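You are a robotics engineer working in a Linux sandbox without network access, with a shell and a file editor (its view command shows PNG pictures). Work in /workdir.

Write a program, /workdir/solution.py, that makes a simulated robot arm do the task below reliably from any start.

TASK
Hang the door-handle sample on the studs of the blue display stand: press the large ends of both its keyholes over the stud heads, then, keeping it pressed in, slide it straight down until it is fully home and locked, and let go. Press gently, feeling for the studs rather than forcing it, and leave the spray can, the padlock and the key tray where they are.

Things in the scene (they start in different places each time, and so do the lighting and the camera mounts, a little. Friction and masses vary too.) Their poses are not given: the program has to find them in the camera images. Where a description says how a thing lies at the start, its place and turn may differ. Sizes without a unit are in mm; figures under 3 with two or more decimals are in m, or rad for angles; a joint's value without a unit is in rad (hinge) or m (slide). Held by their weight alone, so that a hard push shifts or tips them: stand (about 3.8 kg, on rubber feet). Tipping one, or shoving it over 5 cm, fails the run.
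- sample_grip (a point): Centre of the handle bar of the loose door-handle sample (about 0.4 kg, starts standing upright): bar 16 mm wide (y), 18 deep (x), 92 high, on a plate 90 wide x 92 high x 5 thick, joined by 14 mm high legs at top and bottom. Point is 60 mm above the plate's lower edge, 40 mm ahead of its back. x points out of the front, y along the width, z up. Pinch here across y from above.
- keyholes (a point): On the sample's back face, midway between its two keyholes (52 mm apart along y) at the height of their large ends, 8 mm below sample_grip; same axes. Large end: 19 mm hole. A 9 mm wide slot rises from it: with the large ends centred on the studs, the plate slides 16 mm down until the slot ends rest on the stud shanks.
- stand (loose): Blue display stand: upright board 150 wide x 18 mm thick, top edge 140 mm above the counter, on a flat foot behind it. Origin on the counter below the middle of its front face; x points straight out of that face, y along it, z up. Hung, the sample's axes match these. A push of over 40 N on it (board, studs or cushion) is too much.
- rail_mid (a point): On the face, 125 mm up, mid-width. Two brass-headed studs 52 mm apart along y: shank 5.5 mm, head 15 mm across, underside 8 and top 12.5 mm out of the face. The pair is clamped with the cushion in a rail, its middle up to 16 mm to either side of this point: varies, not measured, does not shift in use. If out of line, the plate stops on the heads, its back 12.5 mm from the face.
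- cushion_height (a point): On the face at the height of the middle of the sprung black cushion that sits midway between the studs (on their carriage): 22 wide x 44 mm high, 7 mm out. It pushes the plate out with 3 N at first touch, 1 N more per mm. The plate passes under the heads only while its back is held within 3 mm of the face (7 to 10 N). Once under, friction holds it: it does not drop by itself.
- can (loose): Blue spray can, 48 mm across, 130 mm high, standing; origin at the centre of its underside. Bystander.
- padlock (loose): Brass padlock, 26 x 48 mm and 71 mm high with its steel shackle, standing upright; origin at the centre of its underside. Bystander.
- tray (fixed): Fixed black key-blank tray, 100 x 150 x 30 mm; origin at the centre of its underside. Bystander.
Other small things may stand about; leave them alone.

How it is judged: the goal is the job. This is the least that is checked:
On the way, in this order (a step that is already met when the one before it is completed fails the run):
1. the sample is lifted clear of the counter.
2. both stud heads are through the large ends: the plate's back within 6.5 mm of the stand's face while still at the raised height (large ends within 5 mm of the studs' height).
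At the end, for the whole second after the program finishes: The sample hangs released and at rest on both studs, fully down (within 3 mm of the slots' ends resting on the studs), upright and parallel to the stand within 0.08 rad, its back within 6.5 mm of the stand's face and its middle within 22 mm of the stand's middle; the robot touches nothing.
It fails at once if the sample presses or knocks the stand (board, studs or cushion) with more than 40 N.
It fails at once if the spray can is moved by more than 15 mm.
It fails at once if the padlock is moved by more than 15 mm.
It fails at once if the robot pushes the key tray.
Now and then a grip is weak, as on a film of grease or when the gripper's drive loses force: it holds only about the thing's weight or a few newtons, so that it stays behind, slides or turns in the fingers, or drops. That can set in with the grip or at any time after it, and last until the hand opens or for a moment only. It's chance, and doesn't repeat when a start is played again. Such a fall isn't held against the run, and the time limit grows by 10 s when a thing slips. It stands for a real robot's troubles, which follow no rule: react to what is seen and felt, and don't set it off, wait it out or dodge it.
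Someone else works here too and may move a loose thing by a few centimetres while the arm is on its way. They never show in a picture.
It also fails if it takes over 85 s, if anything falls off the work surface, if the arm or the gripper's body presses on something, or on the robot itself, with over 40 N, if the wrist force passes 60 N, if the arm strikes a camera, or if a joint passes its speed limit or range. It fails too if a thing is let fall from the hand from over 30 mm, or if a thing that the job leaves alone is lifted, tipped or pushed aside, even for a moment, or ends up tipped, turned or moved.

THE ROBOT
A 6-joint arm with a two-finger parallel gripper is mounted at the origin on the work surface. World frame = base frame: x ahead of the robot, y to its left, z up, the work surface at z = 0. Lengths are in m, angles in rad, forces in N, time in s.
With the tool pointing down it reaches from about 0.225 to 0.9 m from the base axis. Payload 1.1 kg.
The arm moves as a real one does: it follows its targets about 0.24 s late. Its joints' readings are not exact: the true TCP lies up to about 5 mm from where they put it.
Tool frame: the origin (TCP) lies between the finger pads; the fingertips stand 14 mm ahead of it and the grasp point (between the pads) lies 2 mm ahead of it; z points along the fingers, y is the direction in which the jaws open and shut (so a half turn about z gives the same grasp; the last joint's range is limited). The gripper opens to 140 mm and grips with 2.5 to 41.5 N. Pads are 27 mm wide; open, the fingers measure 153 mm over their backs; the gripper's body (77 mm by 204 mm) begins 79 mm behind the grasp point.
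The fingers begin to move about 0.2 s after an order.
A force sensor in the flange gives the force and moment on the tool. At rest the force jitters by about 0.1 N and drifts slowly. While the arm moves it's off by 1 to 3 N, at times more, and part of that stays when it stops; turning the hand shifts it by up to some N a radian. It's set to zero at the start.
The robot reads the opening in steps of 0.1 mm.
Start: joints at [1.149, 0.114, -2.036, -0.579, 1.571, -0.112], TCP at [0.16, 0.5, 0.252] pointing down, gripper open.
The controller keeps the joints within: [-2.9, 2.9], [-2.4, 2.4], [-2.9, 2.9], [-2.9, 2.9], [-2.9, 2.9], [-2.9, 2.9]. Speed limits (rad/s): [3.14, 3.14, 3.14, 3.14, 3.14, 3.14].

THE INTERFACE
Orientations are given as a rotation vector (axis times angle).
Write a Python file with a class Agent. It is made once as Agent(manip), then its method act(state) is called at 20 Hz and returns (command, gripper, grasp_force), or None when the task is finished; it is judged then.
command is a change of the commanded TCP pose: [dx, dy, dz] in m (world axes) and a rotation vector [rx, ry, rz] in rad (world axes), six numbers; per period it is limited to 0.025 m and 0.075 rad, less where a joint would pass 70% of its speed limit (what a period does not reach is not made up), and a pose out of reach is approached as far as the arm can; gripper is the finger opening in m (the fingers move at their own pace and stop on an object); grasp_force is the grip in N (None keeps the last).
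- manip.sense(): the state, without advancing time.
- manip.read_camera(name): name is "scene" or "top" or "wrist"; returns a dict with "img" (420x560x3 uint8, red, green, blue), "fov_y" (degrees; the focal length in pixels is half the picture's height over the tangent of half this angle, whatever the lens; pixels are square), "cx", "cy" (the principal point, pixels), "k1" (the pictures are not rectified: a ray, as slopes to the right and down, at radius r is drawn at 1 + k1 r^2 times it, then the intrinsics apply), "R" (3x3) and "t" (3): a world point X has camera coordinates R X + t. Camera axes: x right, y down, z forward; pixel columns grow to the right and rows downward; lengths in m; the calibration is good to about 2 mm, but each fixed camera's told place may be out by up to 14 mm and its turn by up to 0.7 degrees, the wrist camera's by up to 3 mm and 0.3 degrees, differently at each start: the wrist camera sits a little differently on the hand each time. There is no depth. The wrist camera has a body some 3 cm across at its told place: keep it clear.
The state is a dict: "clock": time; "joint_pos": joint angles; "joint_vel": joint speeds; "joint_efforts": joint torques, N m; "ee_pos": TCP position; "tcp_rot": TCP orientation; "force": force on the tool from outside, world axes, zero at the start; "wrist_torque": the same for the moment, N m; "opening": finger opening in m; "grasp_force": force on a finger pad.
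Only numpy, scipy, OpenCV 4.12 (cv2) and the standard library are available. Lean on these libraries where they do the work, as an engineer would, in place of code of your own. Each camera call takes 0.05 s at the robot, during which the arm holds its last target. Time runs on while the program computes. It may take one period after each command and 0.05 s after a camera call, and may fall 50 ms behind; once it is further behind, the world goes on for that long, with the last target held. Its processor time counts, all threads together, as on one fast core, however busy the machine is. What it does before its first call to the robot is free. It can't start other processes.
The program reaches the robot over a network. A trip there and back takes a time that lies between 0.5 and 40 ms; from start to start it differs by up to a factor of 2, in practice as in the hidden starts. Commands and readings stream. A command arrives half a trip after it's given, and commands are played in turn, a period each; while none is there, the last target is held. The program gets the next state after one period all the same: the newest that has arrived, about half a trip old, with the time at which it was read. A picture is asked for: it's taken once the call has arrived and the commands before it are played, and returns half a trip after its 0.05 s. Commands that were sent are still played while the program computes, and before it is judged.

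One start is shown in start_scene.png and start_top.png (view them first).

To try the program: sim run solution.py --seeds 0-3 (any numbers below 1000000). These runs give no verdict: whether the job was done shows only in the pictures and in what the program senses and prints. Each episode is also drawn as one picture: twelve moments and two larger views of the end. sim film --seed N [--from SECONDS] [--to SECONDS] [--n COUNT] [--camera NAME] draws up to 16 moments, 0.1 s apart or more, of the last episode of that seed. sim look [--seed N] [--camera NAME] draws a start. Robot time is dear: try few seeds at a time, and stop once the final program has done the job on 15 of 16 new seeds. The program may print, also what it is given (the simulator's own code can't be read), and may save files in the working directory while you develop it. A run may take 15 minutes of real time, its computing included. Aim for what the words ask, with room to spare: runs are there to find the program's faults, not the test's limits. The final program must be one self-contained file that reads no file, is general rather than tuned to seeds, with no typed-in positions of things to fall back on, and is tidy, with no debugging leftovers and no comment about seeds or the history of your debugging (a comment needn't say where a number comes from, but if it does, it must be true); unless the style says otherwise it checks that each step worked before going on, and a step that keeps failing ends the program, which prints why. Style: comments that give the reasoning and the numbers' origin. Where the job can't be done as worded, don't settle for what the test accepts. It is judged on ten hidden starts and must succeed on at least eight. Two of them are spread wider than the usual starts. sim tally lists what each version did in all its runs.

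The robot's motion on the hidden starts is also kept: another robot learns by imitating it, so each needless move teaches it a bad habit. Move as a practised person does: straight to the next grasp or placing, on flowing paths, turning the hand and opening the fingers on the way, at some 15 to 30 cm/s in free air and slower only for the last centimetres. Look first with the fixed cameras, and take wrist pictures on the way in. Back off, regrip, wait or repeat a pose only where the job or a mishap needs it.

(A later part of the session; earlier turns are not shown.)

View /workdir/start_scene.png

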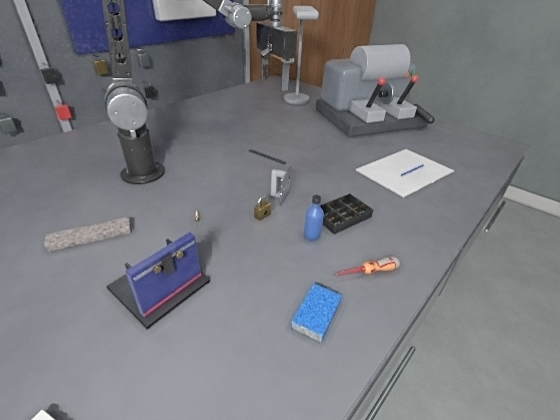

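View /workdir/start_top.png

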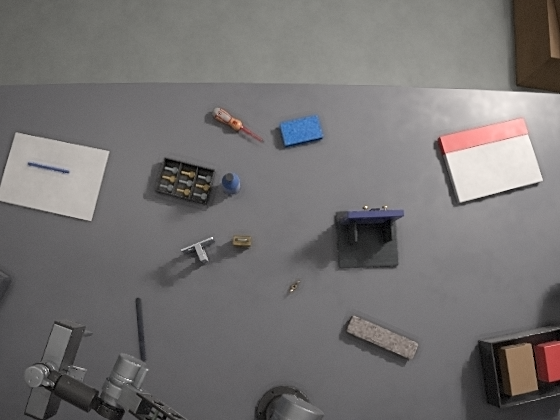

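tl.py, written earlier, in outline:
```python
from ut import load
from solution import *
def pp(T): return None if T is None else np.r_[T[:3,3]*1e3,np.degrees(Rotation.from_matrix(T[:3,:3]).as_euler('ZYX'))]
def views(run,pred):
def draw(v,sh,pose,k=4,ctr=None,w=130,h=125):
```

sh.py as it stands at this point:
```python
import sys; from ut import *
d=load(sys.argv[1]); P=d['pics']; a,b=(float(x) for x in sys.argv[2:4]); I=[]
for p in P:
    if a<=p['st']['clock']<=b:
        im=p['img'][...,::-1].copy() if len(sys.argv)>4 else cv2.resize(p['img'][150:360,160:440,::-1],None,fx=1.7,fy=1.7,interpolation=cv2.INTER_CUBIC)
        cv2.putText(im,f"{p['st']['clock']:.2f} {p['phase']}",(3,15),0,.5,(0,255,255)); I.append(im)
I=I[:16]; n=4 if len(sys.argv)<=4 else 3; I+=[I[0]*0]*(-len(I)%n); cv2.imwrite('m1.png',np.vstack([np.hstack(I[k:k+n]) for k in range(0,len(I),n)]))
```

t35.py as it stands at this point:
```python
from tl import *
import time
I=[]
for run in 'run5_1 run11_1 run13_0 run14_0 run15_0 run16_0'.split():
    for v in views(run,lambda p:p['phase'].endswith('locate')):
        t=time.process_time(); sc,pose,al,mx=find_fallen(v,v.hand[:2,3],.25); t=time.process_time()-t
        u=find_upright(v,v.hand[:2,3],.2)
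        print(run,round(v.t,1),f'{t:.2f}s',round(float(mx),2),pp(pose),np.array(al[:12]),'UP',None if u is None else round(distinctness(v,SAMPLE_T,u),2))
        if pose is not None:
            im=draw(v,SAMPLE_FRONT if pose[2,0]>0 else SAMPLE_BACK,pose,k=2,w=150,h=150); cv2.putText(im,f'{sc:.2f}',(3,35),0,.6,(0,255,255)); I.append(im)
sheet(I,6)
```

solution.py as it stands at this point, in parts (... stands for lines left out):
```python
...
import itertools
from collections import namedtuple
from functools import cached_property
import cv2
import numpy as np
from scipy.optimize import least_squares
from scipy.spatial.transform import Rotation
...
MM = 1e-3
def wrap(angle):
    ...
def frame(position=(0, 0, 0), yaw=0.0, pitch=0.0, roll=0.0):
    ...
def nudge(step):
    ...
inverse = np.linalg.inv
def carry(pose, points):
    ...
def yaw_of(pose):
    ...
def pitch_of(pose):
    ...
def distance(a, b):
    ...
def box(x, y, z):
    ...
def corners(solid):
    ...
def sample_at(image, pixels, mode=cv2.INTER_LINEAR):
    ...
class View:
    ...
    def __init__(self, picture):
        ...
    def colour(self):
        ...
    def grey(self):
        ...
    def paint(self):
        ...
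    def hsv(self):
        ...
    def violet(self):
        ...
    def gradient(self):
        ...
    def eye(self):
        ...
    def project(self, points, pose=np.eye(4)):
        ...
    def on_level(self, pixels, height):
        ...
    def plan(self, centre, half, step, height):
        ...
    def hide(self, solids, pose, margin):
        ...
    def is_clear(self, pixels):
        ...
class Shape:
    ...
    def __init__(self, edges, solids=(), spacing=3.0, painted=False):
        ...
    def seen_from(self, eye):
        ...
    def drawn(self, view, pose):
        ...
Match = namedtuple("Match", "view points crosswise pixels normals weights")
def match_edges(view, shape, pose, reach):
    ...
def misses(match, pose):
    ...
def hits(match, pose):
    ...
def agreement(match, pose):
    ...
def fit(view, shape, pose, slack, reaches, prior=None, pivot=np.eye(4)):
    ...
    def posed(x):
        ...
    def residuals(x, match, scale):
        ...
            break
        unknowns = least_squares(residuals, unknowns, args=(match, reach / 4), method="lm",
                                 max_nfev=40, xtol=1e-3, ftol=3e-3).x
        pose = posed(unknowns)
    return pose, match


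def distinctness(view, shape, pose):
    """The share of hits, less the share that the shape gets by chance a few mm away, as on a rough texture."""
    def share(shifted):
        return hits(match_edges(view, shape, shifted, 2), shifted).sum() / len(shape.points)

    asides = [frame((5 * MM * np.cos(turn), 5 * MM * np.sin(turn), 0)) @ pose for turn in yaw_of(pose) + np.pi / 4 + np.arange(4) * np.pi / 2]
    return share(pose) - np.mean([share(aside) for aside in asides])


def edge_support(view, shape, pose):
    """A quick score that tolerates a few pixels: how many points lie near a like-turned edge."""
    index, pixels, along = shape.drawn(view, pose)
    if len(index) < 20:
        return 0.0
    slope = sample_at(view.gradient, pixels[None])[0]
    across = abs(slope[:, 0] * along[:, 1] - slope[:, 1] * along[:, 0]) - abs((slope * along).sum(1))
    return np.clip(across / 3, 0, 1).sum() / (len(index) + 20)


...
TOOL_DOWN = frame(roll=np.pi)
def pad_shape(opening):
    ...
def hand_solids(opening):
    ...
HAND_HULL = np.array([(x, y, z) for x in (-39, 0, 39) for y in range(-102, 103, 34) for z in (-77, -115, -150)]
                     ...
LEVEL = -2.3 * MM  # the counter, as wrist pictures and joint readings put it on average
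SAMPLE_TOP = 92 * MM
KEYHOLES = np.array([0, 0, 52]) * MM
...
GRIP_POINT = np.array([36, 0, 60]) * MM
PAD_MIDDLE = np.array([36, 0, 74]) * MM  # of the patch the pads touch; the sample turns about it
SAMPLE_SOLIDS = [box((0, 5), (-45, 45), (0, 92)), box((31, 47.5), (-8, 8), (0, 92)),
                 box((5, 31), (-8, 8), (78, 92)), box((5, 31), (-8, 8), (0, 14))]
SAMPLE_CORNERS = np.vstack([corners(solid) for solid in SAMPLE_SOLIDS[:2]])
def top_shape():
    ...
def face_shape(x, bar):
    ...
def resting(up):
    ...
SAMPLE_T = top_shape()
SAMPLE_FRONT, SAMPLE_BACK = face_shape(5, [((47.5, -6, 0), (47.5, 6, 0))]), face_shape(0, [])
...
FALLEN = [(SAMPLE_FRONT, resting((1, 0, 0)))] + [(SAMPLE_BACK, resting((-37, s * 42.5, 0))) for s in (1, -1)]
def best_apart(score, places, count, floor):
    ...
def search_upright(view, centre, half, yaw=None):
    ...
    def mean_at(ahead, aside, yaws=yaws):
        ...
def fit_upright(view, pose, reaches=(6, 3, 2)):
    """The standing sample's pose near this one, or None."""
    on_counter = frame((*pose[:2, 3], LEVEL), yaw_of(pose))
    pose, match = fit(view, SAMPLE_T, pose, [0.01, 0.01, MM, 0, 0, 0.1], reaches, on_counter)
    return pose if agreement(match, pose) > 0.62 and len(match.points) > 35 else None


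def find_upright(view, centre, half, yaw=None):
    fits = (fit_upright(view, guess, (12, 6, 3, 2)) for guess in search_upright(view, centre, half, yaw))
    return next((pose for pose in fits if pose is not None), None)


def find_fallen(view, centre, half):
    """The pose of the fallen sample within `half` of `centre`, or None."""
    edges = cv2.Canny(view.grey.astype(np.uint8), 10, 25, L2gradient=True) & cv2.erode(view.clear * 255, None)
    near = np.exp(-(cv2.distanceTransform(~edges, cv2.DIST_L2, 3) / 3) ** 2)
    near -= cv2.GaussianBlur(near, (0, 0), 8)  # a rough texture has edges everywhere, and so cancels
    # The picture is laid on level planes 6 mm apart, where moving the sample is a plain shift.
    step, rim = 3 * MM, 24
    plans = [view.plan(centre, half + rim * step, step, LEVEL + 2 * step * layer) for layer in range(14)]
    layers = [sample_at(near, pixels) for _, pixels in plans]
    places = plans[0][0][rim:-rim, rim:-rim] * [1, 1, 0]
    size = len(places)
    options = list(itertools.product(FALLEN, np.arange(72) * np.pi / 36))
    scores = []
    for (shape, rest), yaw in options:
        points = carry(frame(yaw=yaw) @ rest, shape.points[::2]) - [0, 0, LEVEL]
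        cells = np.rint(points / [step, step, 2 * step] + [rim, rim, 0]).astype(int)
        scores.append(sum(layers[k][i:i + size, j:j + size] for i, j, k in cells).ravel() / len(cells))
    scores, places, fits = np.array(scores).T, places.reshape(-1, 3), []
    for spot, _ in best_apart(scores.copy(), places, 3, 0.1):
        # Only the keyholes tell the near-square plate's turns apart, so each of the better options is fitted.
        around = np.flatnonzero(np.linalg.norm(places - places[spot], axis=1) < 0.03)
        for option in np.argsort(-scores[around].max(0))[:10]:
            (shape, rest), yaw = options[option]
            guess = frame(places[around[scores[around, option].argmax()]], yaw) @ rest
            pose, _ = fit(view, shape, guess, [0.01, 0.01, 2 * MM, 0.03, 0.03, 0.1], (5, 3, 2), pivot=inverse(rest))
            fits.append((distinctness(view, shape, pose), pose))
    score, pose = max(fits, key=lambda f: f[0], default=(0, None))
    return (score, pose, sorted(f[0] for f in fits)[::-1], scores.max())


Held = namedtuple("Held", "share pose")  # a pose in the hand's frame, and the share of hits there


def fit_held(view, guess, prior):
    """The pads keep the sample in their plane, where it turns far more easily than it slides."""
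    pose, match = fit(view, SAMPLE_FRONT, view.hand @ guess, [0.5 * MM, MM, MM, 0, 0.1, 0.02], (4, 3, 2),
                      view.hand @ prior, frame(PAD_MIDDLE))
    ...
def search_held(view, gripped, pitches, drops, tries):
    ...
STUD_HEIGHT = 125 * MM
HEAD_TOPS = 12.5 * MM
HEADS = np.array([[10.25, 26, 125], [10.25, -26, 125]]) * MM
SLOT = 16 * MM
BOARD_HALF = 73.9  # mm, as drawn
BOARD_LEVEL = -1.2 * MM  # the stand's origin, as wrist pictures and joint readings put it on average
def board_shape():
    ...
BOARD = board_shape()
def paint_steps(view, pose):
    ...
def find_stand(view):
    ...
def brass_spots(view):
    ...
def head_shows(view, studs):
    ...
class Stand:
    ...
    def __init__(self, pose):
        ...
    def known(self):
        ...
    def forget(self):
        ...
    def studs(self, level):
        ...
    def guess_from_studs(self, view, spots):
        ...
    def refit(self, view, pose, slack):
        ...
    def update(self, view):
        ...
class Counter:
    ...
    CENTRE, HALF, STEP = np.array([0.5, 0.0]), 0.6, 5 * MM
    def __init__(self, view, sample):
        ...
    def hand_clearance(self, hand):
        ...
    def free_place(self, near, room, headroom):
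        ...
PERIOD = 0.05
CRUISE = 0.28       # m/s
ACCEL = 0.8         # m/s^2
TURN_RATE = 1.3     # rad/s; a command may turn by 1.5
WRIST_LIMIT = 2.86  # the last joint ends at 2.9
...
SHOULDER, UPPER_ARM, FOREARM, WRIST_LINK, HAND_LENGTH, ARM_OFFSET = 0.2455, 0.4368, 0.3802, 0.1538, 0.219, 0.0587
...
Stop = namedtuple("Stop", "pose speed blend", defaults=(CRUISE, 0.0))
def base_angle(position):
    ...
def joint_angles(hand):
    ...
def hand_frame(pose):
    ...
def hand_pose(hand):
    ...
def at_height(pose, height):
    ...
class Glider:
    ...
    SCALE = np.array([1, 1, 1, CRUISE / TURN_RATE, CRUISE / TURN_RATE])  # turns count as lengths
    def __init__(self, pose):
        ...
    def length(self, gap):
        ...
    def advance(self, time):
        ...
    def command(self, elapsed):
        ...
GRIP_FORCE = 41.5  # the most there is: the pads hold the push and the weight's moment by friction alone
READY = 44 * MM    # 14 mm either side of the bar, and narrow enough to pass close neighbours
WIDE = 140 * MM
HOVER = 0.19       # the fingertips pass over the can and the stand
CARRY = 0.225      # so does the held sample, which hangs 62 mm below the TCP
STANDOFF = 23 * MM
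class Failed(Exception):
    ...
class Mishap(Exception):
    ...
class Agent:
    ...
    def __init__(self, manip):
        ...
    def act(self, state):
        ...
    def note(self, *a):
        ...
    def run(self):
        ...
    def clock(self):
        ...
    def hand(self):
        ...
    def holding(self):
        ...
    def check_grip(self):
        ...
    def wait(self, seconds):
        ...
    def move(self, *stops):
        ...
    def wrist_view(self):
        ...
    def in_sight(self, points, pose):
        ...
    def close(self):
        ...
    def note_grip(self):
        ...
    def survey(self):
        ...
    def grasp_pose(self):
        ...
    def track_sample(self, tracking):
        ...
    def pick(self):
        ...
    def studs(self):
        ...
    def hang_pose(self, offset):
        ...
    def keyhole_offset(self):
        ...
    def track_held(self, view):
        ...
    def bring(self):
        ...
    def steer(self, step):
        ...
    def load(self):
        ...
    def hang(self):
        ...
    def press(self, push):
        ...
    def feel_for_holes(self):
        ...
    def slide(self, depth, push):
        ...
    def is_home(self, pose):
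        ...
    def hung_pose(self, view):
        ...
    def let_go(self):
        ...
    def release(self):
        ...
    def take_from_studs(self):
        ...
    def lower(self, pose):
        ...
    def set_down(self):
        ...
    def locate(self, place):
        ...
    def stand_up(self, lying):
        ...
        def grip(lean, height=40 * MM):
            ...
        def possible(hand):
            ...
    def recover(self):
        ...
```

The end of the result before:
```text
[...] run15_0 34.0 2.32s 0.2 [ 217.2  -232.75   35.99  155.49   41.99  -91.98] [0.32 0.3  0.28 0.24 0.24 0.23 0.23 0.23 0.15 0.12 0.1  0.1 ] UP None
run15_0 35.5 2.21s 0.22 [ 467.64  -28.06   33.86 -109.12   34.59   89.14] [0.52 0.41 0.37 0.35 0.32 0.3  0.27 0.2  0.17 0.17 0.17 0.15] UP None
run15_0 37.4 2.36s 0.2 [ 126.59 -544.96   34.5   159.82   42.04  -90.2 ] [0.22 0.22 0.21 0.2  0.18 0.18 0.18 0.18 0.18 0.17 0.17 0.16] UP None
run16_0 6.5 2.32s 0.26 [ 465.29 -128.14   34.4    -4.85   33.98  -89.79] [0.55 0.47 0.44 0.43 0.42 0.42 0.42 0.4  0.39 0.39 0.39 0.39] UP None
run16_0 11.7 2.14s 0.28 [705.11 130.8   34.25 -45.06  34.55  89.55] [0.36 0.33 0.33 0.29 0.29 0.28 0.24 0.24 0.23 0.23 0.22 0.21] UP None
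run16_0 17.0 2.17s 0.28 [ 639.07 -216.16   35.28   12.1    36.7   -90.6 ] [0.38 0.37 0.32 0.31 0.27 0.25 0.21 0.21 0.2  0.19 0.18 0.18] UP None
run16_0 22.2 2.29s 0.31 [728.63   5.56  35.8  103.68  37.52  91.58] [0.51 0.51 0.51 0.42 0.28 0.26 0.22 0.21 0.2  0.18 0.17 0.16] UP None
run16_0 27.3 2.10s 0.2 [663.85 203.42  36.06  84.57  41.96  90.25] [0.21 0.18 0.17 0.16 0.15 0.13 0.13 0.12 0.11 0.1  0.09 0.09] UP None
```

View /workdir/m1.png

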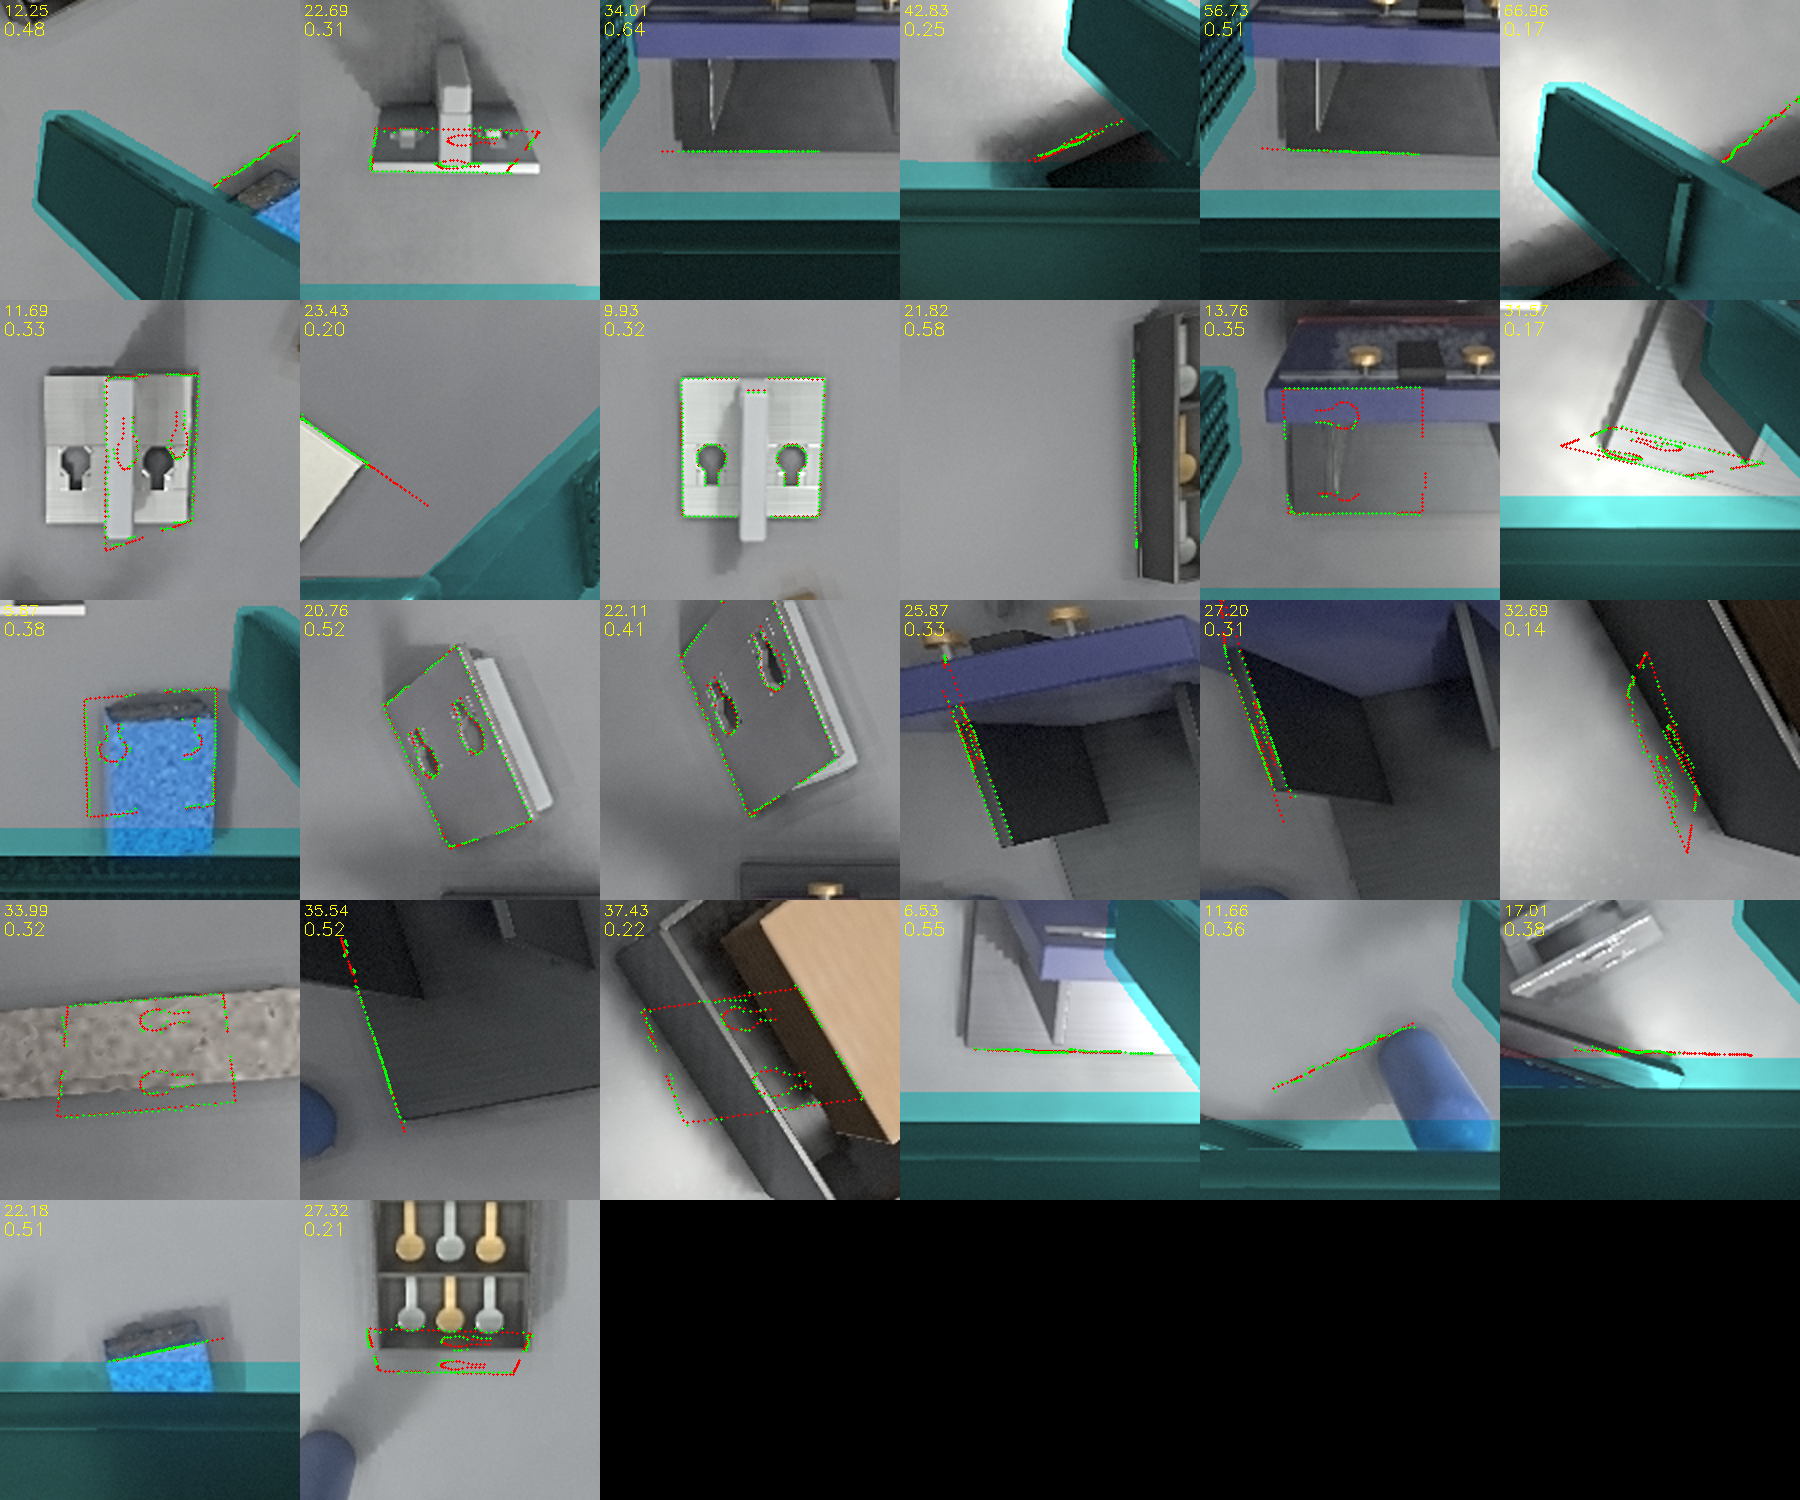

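```bash
cd /workdir && python3 - <<'E'
s=open('solution.py').read()
def rep(a,b,n=1):
    global s
    assert s.count(a)==n,(a,s.count(a)); s=s.replace(a,b)
a=s.index('def distinctness'); b=s.index('def edge_support')
s=s[:a]+'''def clean_hits(view, shape, pose):
    """The visible points, and which lie on an edge that runs their way: a rough texture gets few of these."""
    match = match_edges(view, shape, pose, 2)
    if not len(match.points):
        return match.points, np.zeros(0, bool)
    slope = sample_at(view.gradient, match.pixels[None])[0]
    return match.points, hits(match, pose) & (abs((slope * match.normals).sum(1)) > 0.92 * np.linalg.norm(slope, axis=1))


'''+s[b:]
a=s.index('def find_fallen'); b=s.index('Held = namedtuple')
s=s[:a]+'''def plate_score(view, shape, pose):
    """The share of clean hits on the worst three of the plate's four sides and two keyholes."""
    points, hit = clean_hits(view, shape, pose)
    _, y, z = points.T / MM
    keyhole = (abs(y) < 44) & (abs(z - 46) < 45)
    parts = [y > 44, y < -44, z < 1, z > 91, keyhole & (y > 0), keyhole & (y < 0)]
    return np.sort([hit[part].sum() / max(part.sum(), 16) for part in parts])[:3].mean()


def find_fallen(view, centre, half):
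    """The fallen sample's likeliest pose within `half` of `centre`, after its score."""
    edges = cv2.Canny(view.grey.astype(np.uint8), 10, 25, L2gradient=True) & cv2.erode(view.clear * 255, None)
    near = np.exp(-(cv2.distanceTransform(~edges, cv2.DIST_L2, 3) / 3) ** 2)
    near -= cv2.GaussianBlur(near, (0, 0), 8)  # a rough texture has edges everywhere, and so cancels
    # The picture is laid on level planes 6 mm apart, where moving the sample is a plain shift.
    step, rim = 3 * MM, 24
    plans = [view.plan(centre, half + rim * step, step, LEVEL + 2 * step * layer) for layer in range(14)]
    layers = [sample_at(near, pixels) for _, pixels in plans]
    size = len(layers[0]) - 2 * rim
    places = plans[0][0][rim:-rim, rim:-rim].reshape(-1, 3) * [1, 1, 0]
    sight = (view.eye - places) / np.linalg.norm(view.eye - places, axis=1, keepdims=True)
    options = list(itertools.product(FALLEN, np.arange(72) * np.pi / 36))
    scores = []
    for (shape, rest), yaw in options:
        pose = frame((0, 0, -LEVEL), yaw) @ rest
        cells = np.rint(carry(pose, shape.points[::3]) / [step, step, 2 * step] + [rim, rim, 0]).astype(int)
        facing = sight @ pose[:3, 0] * np.sign(pose[2, 0]) > 0.4  # seen edge-on, it would fit any straight line
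        scores.append(facing * sum(layers[k][i:i + size, j:j + size] for i, j, k in cells).ravel() / len(cells))
    scores, fits = np.array(scores).T, []
    for spot, _ in best_apart(scores.copy(), places, 3, 0.1):
        # Only the keyholes tell the near-square plate's turns apart, so each of the better options is fitted.
        around = np.flatnonzero(np.linalg.norm(places - places[spot], axis=1) < 0.03)
        for option in np.argsort(-scores[around].max(0))[:8]:
            (shape, rest), yaw = options[option]
            guess = frame(places[around[scores[around, option].argmax()]], yaw) @ rest
            pose, _ = fit(view, shape, guess, [0.01, 0.01, 2 * MM, 0.03, 0.03, 0.1], (5, 3, 2), pivot=inverse(rest))
            fits.append((plate_score(view, shape, pose), pose))
    return max(fits, key=lambda f: f[0], default=(0, None))


'''+s[b:]
open('solution.py','w').write(s)
s=open('t35.py').read()
rep('sc,pose,al,mx=','sc,pose=');rep('round(float(mx),2),pp(pose),np.array(al[:12])','round(float(sc),2),pp(pose)');rep('distinctness(v,SAMPLE_T,u)','clean_hits(v,SAMPLE_T,u)[1].mean()')
open('t35.py','w').write(s)
E
python3 t35.py 2>&1 | grep -v -i gimbal
```

View /workdir/m1.png

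```text
run5_1 12.2 1.73s 0.87 [558.66 282.41  -3.37  50.11 -89.13  15.42] UP None
run5_1 22.7 1.67s 0.12 [608.19 400.92  34.77 148.65  41.09 -89.66] UP 0.94
run5_1 34.0 1.56s 0.2 [ 493.34 -301.4    31.7    64.05   39.06  -84.98] UP 0.95
run5_1 42.8 1.48s 0.17 [ 493.19 -201.5    -3.5   101.13  -88.68   -7.37] UP 0.94
run5_1 56.7 1.60s 0.13 [ 521.73 -133.89   32.57  -85.46   41.67   85.89] UP 0.95
run5_1 67.0 1.66s 0.1 [ 437.84 -471.11   35.34  -23.38   40.79  -92.09] UP 0.94
run11_1 11.7 1.63s 0.94 [ 383.99  173.3    -2.77  -65.73  -88.94 -176.44] UP None
run11_1 23.4 1.75s 0.14 [483.43 319.67  34.35 163.47  40.29 -89.74] UP 0.94
run13_0 9.9 1.61s 0.91 [ 464.15  125.65   -3.59 -174.47  -89.52   86.55] UP None
run13_0 21.8 1.56s 0.17 [405.93 258.11  35.2  151.95  41.43  90.13] UP 0.94
run14_0 13.8 1.72s 0.16 [ 630.44 -216.57   -3.14  110.6   -88.65  -93.64] UP 0.95
run14_0 31.6 1.61s 0.15 [391.84 169.69  -0.03 -10.65 -87.97 154.32] UP 0.94
run15_0 5.9 1.62s 0.25 [ 797.77  -80.16   -1.97   40.64  -87.67 -117.03] UP 0.94
run15_0 20.8 1.58s 0.61 [572.57 -78.    34.37 -85.33  40.82 -90.94] UP None
run15_0 22.1 1.70s 0.48 [571.7  -78.07  34.93 -84.91  40.69 -90.24] UP 0.39
run15_0 25.9 1.55s 0.12 [473.62 -68.8   -3.57 -60.38 -88.45 -47.15] UP None
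run15_0 27.2 1.58s 0.25 [ 221.79 -252.79   33.08  -21.54   40.7   -86.36] UP None
run15_0 32.7 1.65s 0.24 [ 167.38 -359.77   38.17  -26.22   39.94  -95.68] UP None
run15_0 34.0 1.65s 0.19 [ 203.91 -249.01   35.08  -23.68   39.96   90.18] UP None
run15_0 35.5 1.62s 0.07 [ 436.17 -153.15   36.59  -46.38   40.73  -92.24] UP None
run15_0 37.4 1.61s 0.24 [ 222.09 -553.42   35.82  101.62   39.91  -92.02] UP None
run16_0 6.5 1.58s 0.61 [649.4  -81.78  36.54  45.59  40.68  90.09] UP None
run16_0 11.7 1.69s 0.63 [649.28 -82.89  35.98  46.06  40.71  90.34] UP None
run16_0 17.0 1.59s 0.21 [790.52  21.1   -0.75 -73.88 -88.04 177.97] UP None
run16_0 22.2 1.64s 0.2 [747.22 267.31  34.62  -3.87  39.14 -90.13] UP None
run16_0 27.3 1.65s 0.18 [694.72 344.82  33.33 -92.03  43.26 -87.14] UP None
```

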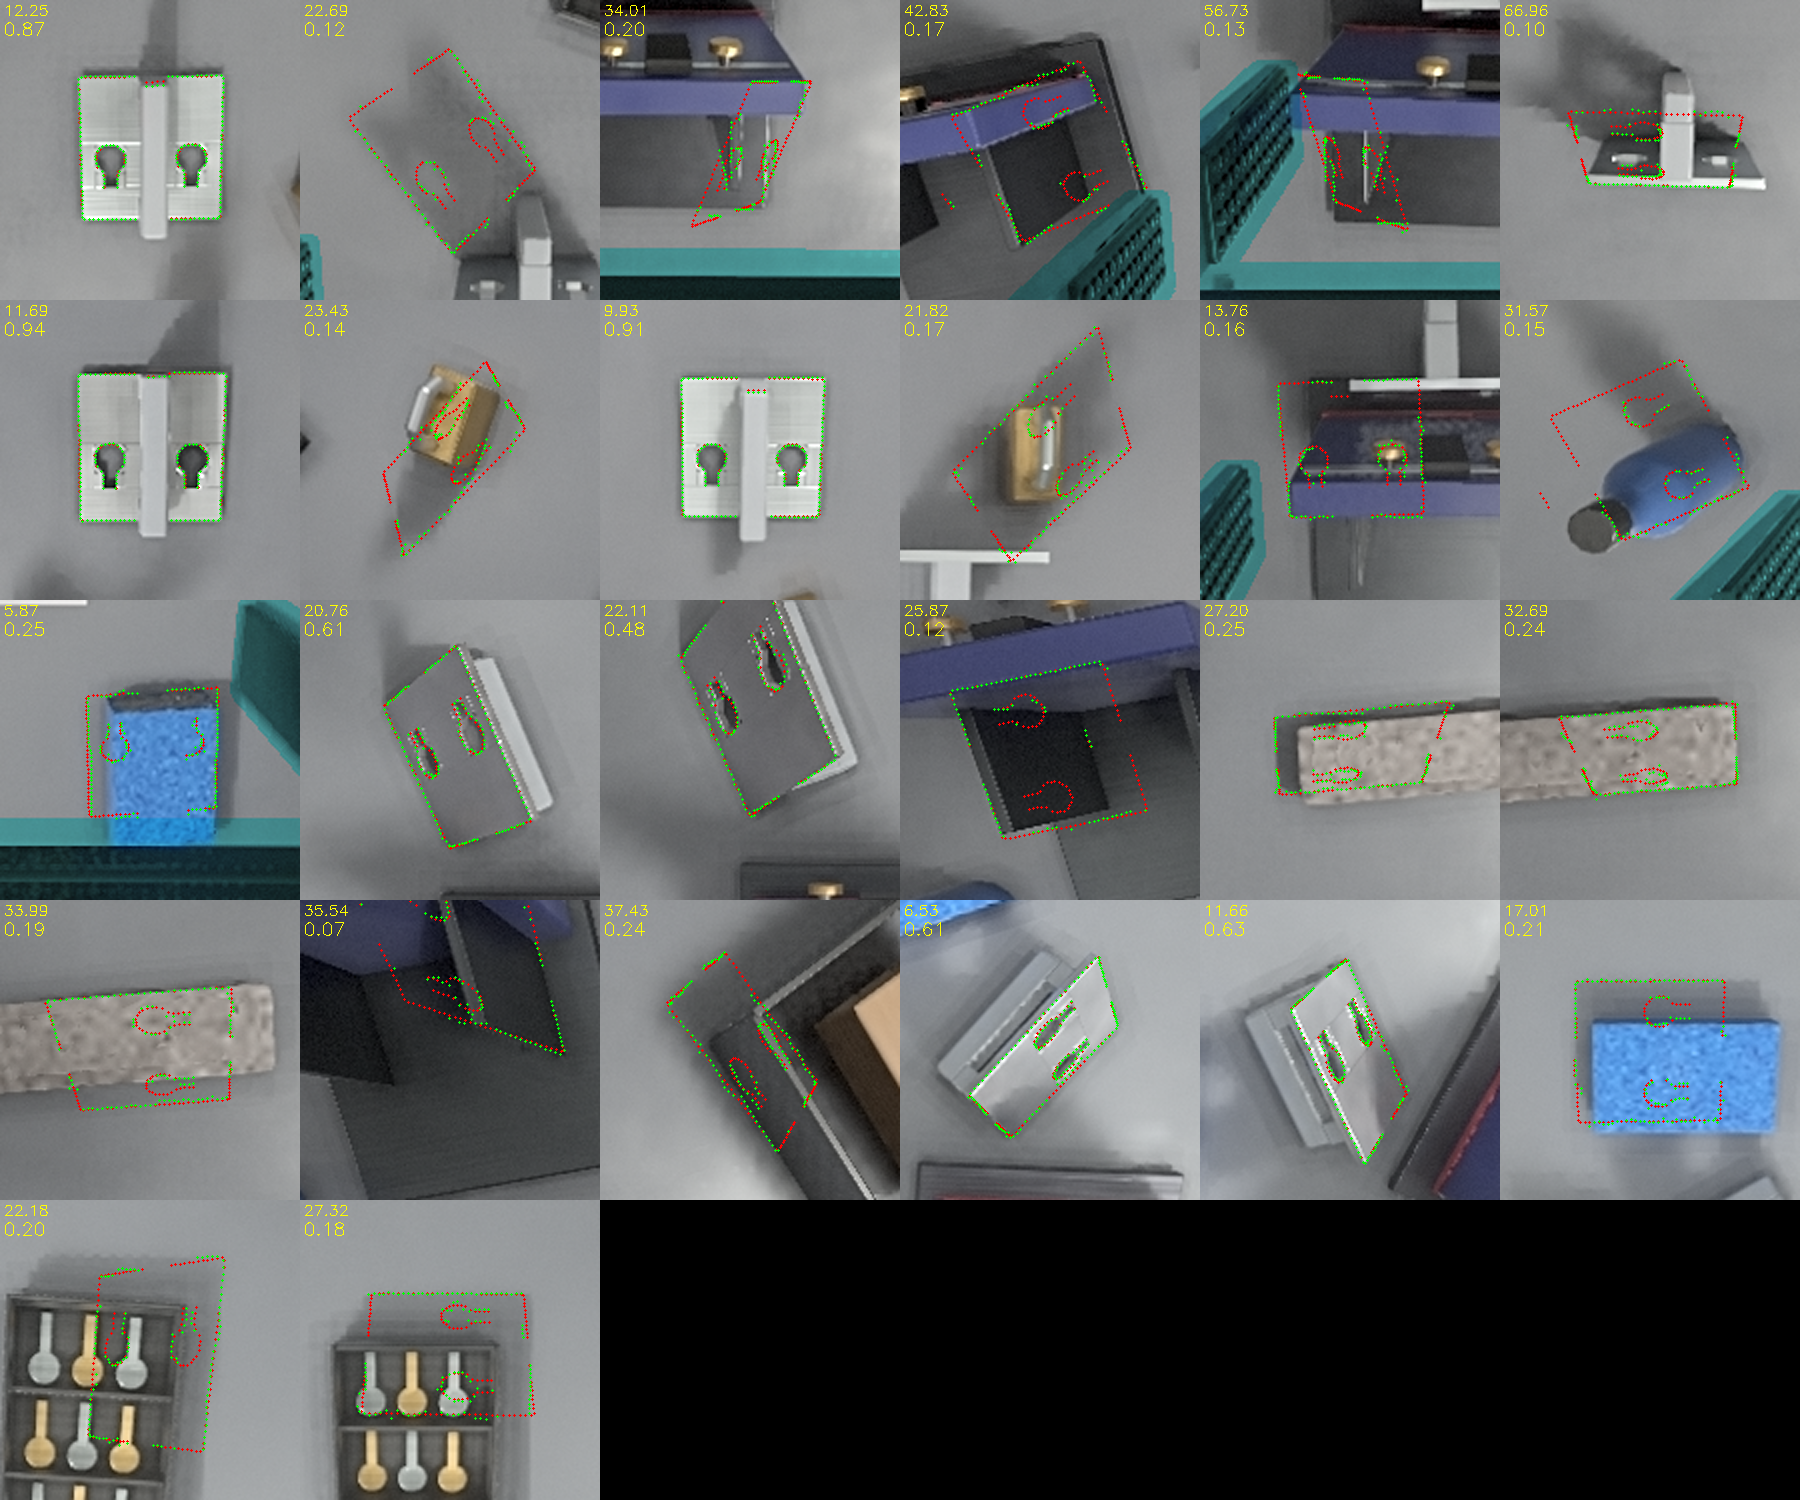

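```bash
cd /workdir && python3 - <<'E'
s=open('solution.py').read()
def rep(a,b,n=1):
    global s
    assert s.count(a)==n,(a,s.count(a)); s=s.replace(a,b)
rep('''    """The fallen sample's likeliest pose within `half` of `centre`, after its score."""''','''    """The fallen sample's pose within `half` of `centre`, or None."""''')
rep('''    return max(fits, key=lambda f: f[0], default=(0, None))
''','''    score, pose = max(fits, key=lambda f: f[0], default=(0, None))
    return pose if score > 0.38 else None  # the sample scores about 0.5 to 0.9, other things up to 0.25
''')
rep('''    pose, match = fit(view, SAMPLE_T, pose, [0.01, 0.01, MM, 0, 0, 0.1], reaches, on_counter)
    return pose if agreement(match, pose) > 0.62 and len(match.points) > 35 else None
''','''    for rise in (MM, 15 * MM):  # after a fall it may stand askew on the stand's foot
        found, match = fit(view, SAMPLE_T, pose, [0.01, 0.01, rise, 0, 0, 0.1], reaches, on_counter)
        if len(match.points) > 35 and agreement(match, found) > 0.62 and clean_hits(view, SAMPLE_T, found)[1].mean() > 0.6:
            return found
    return None
''')
open('solution.py','w').write(s)
E
cat > t36.py <<'E'
from tl import *
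import time
for run in 'run9_0 run10_0 run11_0 run12_0 run13_0 run14_0 run15_0 run16_0 run6_1 run8_1 run2_1'.split():
    print(run,end=' ')
    for v in views(run,lambda p:p['phase']=='pick'):
        u=fit_upright(v,v.p['sample']); k=''
        if u is None: u=find_upright(v,v.p['sample'][:2,3],.08); k='*'
        print(f'{v.t:.1f}:',None if u is None else f"{clean_hits(v,SAMPLE_T,u)[1].mean():.2f}{k}/{u[2,3]/MM:.1f}",end='  ')
    print()
E
python3 t36.py; python3 sh.py run14_0 14 23.4 full
```

```text
run9_0 2.1: 0.97*/-2.4  2.5: None  2.9: 0.94/-2.7  3.1: 0.98/-2.7  
run10_0 2.0: 1.00/-2.5  2.4: 0.97/-2.4  2.6: 1.00/-2.3  2.9: 0.96/-2.3  5.4: 0.96/-2.2  5.8: 0.99/-2.3  6.0: 1.00/-2.2  6.3: 0.98/-2.4  
run11_0 1.9: None  2.2: 1.00/-2.2  2.5: 1.00/-2.2  2.7: 0.98/-2.1  
run12_0 2.4: 1.00*/-2.4  2.7: 1.00/-2.2  3.0: 1.00/-2.1  3.2: 1.00/-2.6  
run13_0 2.2: 0.97*/-2.7  2.8: 0.99/-2.6  3.0: 1.00/-2.1  3.3: 1.00/-2.2  22.3: 0.97/-2.3  22.8: 0.95/-2.5  23.3: 0.95/-2.4  23.8: 0.94/-2.3  24.2: 0.94/-2.5  24.5: 0.94/-2.4  24.7: 0.96/-2.4  25.0: 1.00/-2.3  
run14_0 2.5: None  2.8: 1.00/-2.3  3.1: 0.96/-2.4  3.3: 1.00/-2.6  14.1: 1.00/-2.0  14.4: 0.94/-2.0  14.7: None  15.6: 0.88/4.2  16.1: 1.00/-2.2  16.3: 0.89/5.3  17.3: 0.78/-2.1  17.6: 0.81/4.2  18.3: 0.82/-2.1  18.6: 0.90/-2.2  18.9: 0.89/-2.1  19.2: 0.98/4.9  20.1: None  20.5: 0.98/-2.1  20.8: 0.89/-2.2  21.1: 0.94/-2.2  21.4: 0.84/4.4  31.8: 0.93/-2.5  32.2: 0.96/-2.3  32.5: 1.00/-2.3  32.7: 1.00/-2.6  
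run15_0 2.4: None  2.8: 0.62/1.2  3.1: 1.00/-2.4  3.4: 1.00/-2.4  3.6: 0.98/-2.4  6.1: 0.95/-2.2  6.5: 0.94/-2.7  6.7: 1.00/-2.3  7.0: 1.00/-2.4  22.6: None  23.1: None  23.5: None  23.9: 0.67*/1.5  24.4: None  24.8: None  
run16_0 1.5: 0.97*/-2.0  2.1: None  2.4: 1.00/-2.4  2.7: 1.00/-2.4  
run6_1 1.4: 1.00*/-2.7  1.9: 0.96/-2.6  2.2: 0.95/-2.4  2.4: 0.93/-2.2  14.5: 0.94/-2.5  14.8: 0.94/-2.5  15.1: 1.00/-2.2  15.3: 1.00/-2.4  
run8_1 1.1: 0.82*/-2.1  1.5: 0.76/-2.4  1.8: 0.95*/-2.6  2.1: 0.97/-2.8  2.4: 0.98/-2.7  12.1: 0.94/-2.3  12.3: 0.96/-2.5  12.6: 0.98/-2.2  12.9: 0.98/-2.3  
run2_1 2.5: 0.93*/-2.2  3.0: 0.94/-2.4  3.3: None  3.7: None  4.0: 0.87*/-2.3  4.3: None  4.5: 0.93/-2.4  4.8: 0.89/-2.4  5.0: 0.95/-2.7  14.9: 0.93/-2.4  15.1: 0.94/-2.7  15.4: 0.98/-2.5  15.6: 1.00/-2.6  26.6: 0.91/-2.7  26.9: 0.93/-2.7  27.2: 0.98/-2.5  27.4: 0.98/-2.6  37.4: 0.93/-2.4  37.6: 0.91/-2.7  37.9: 0.96/-2.5  38.1: 0.93/-2.4
```

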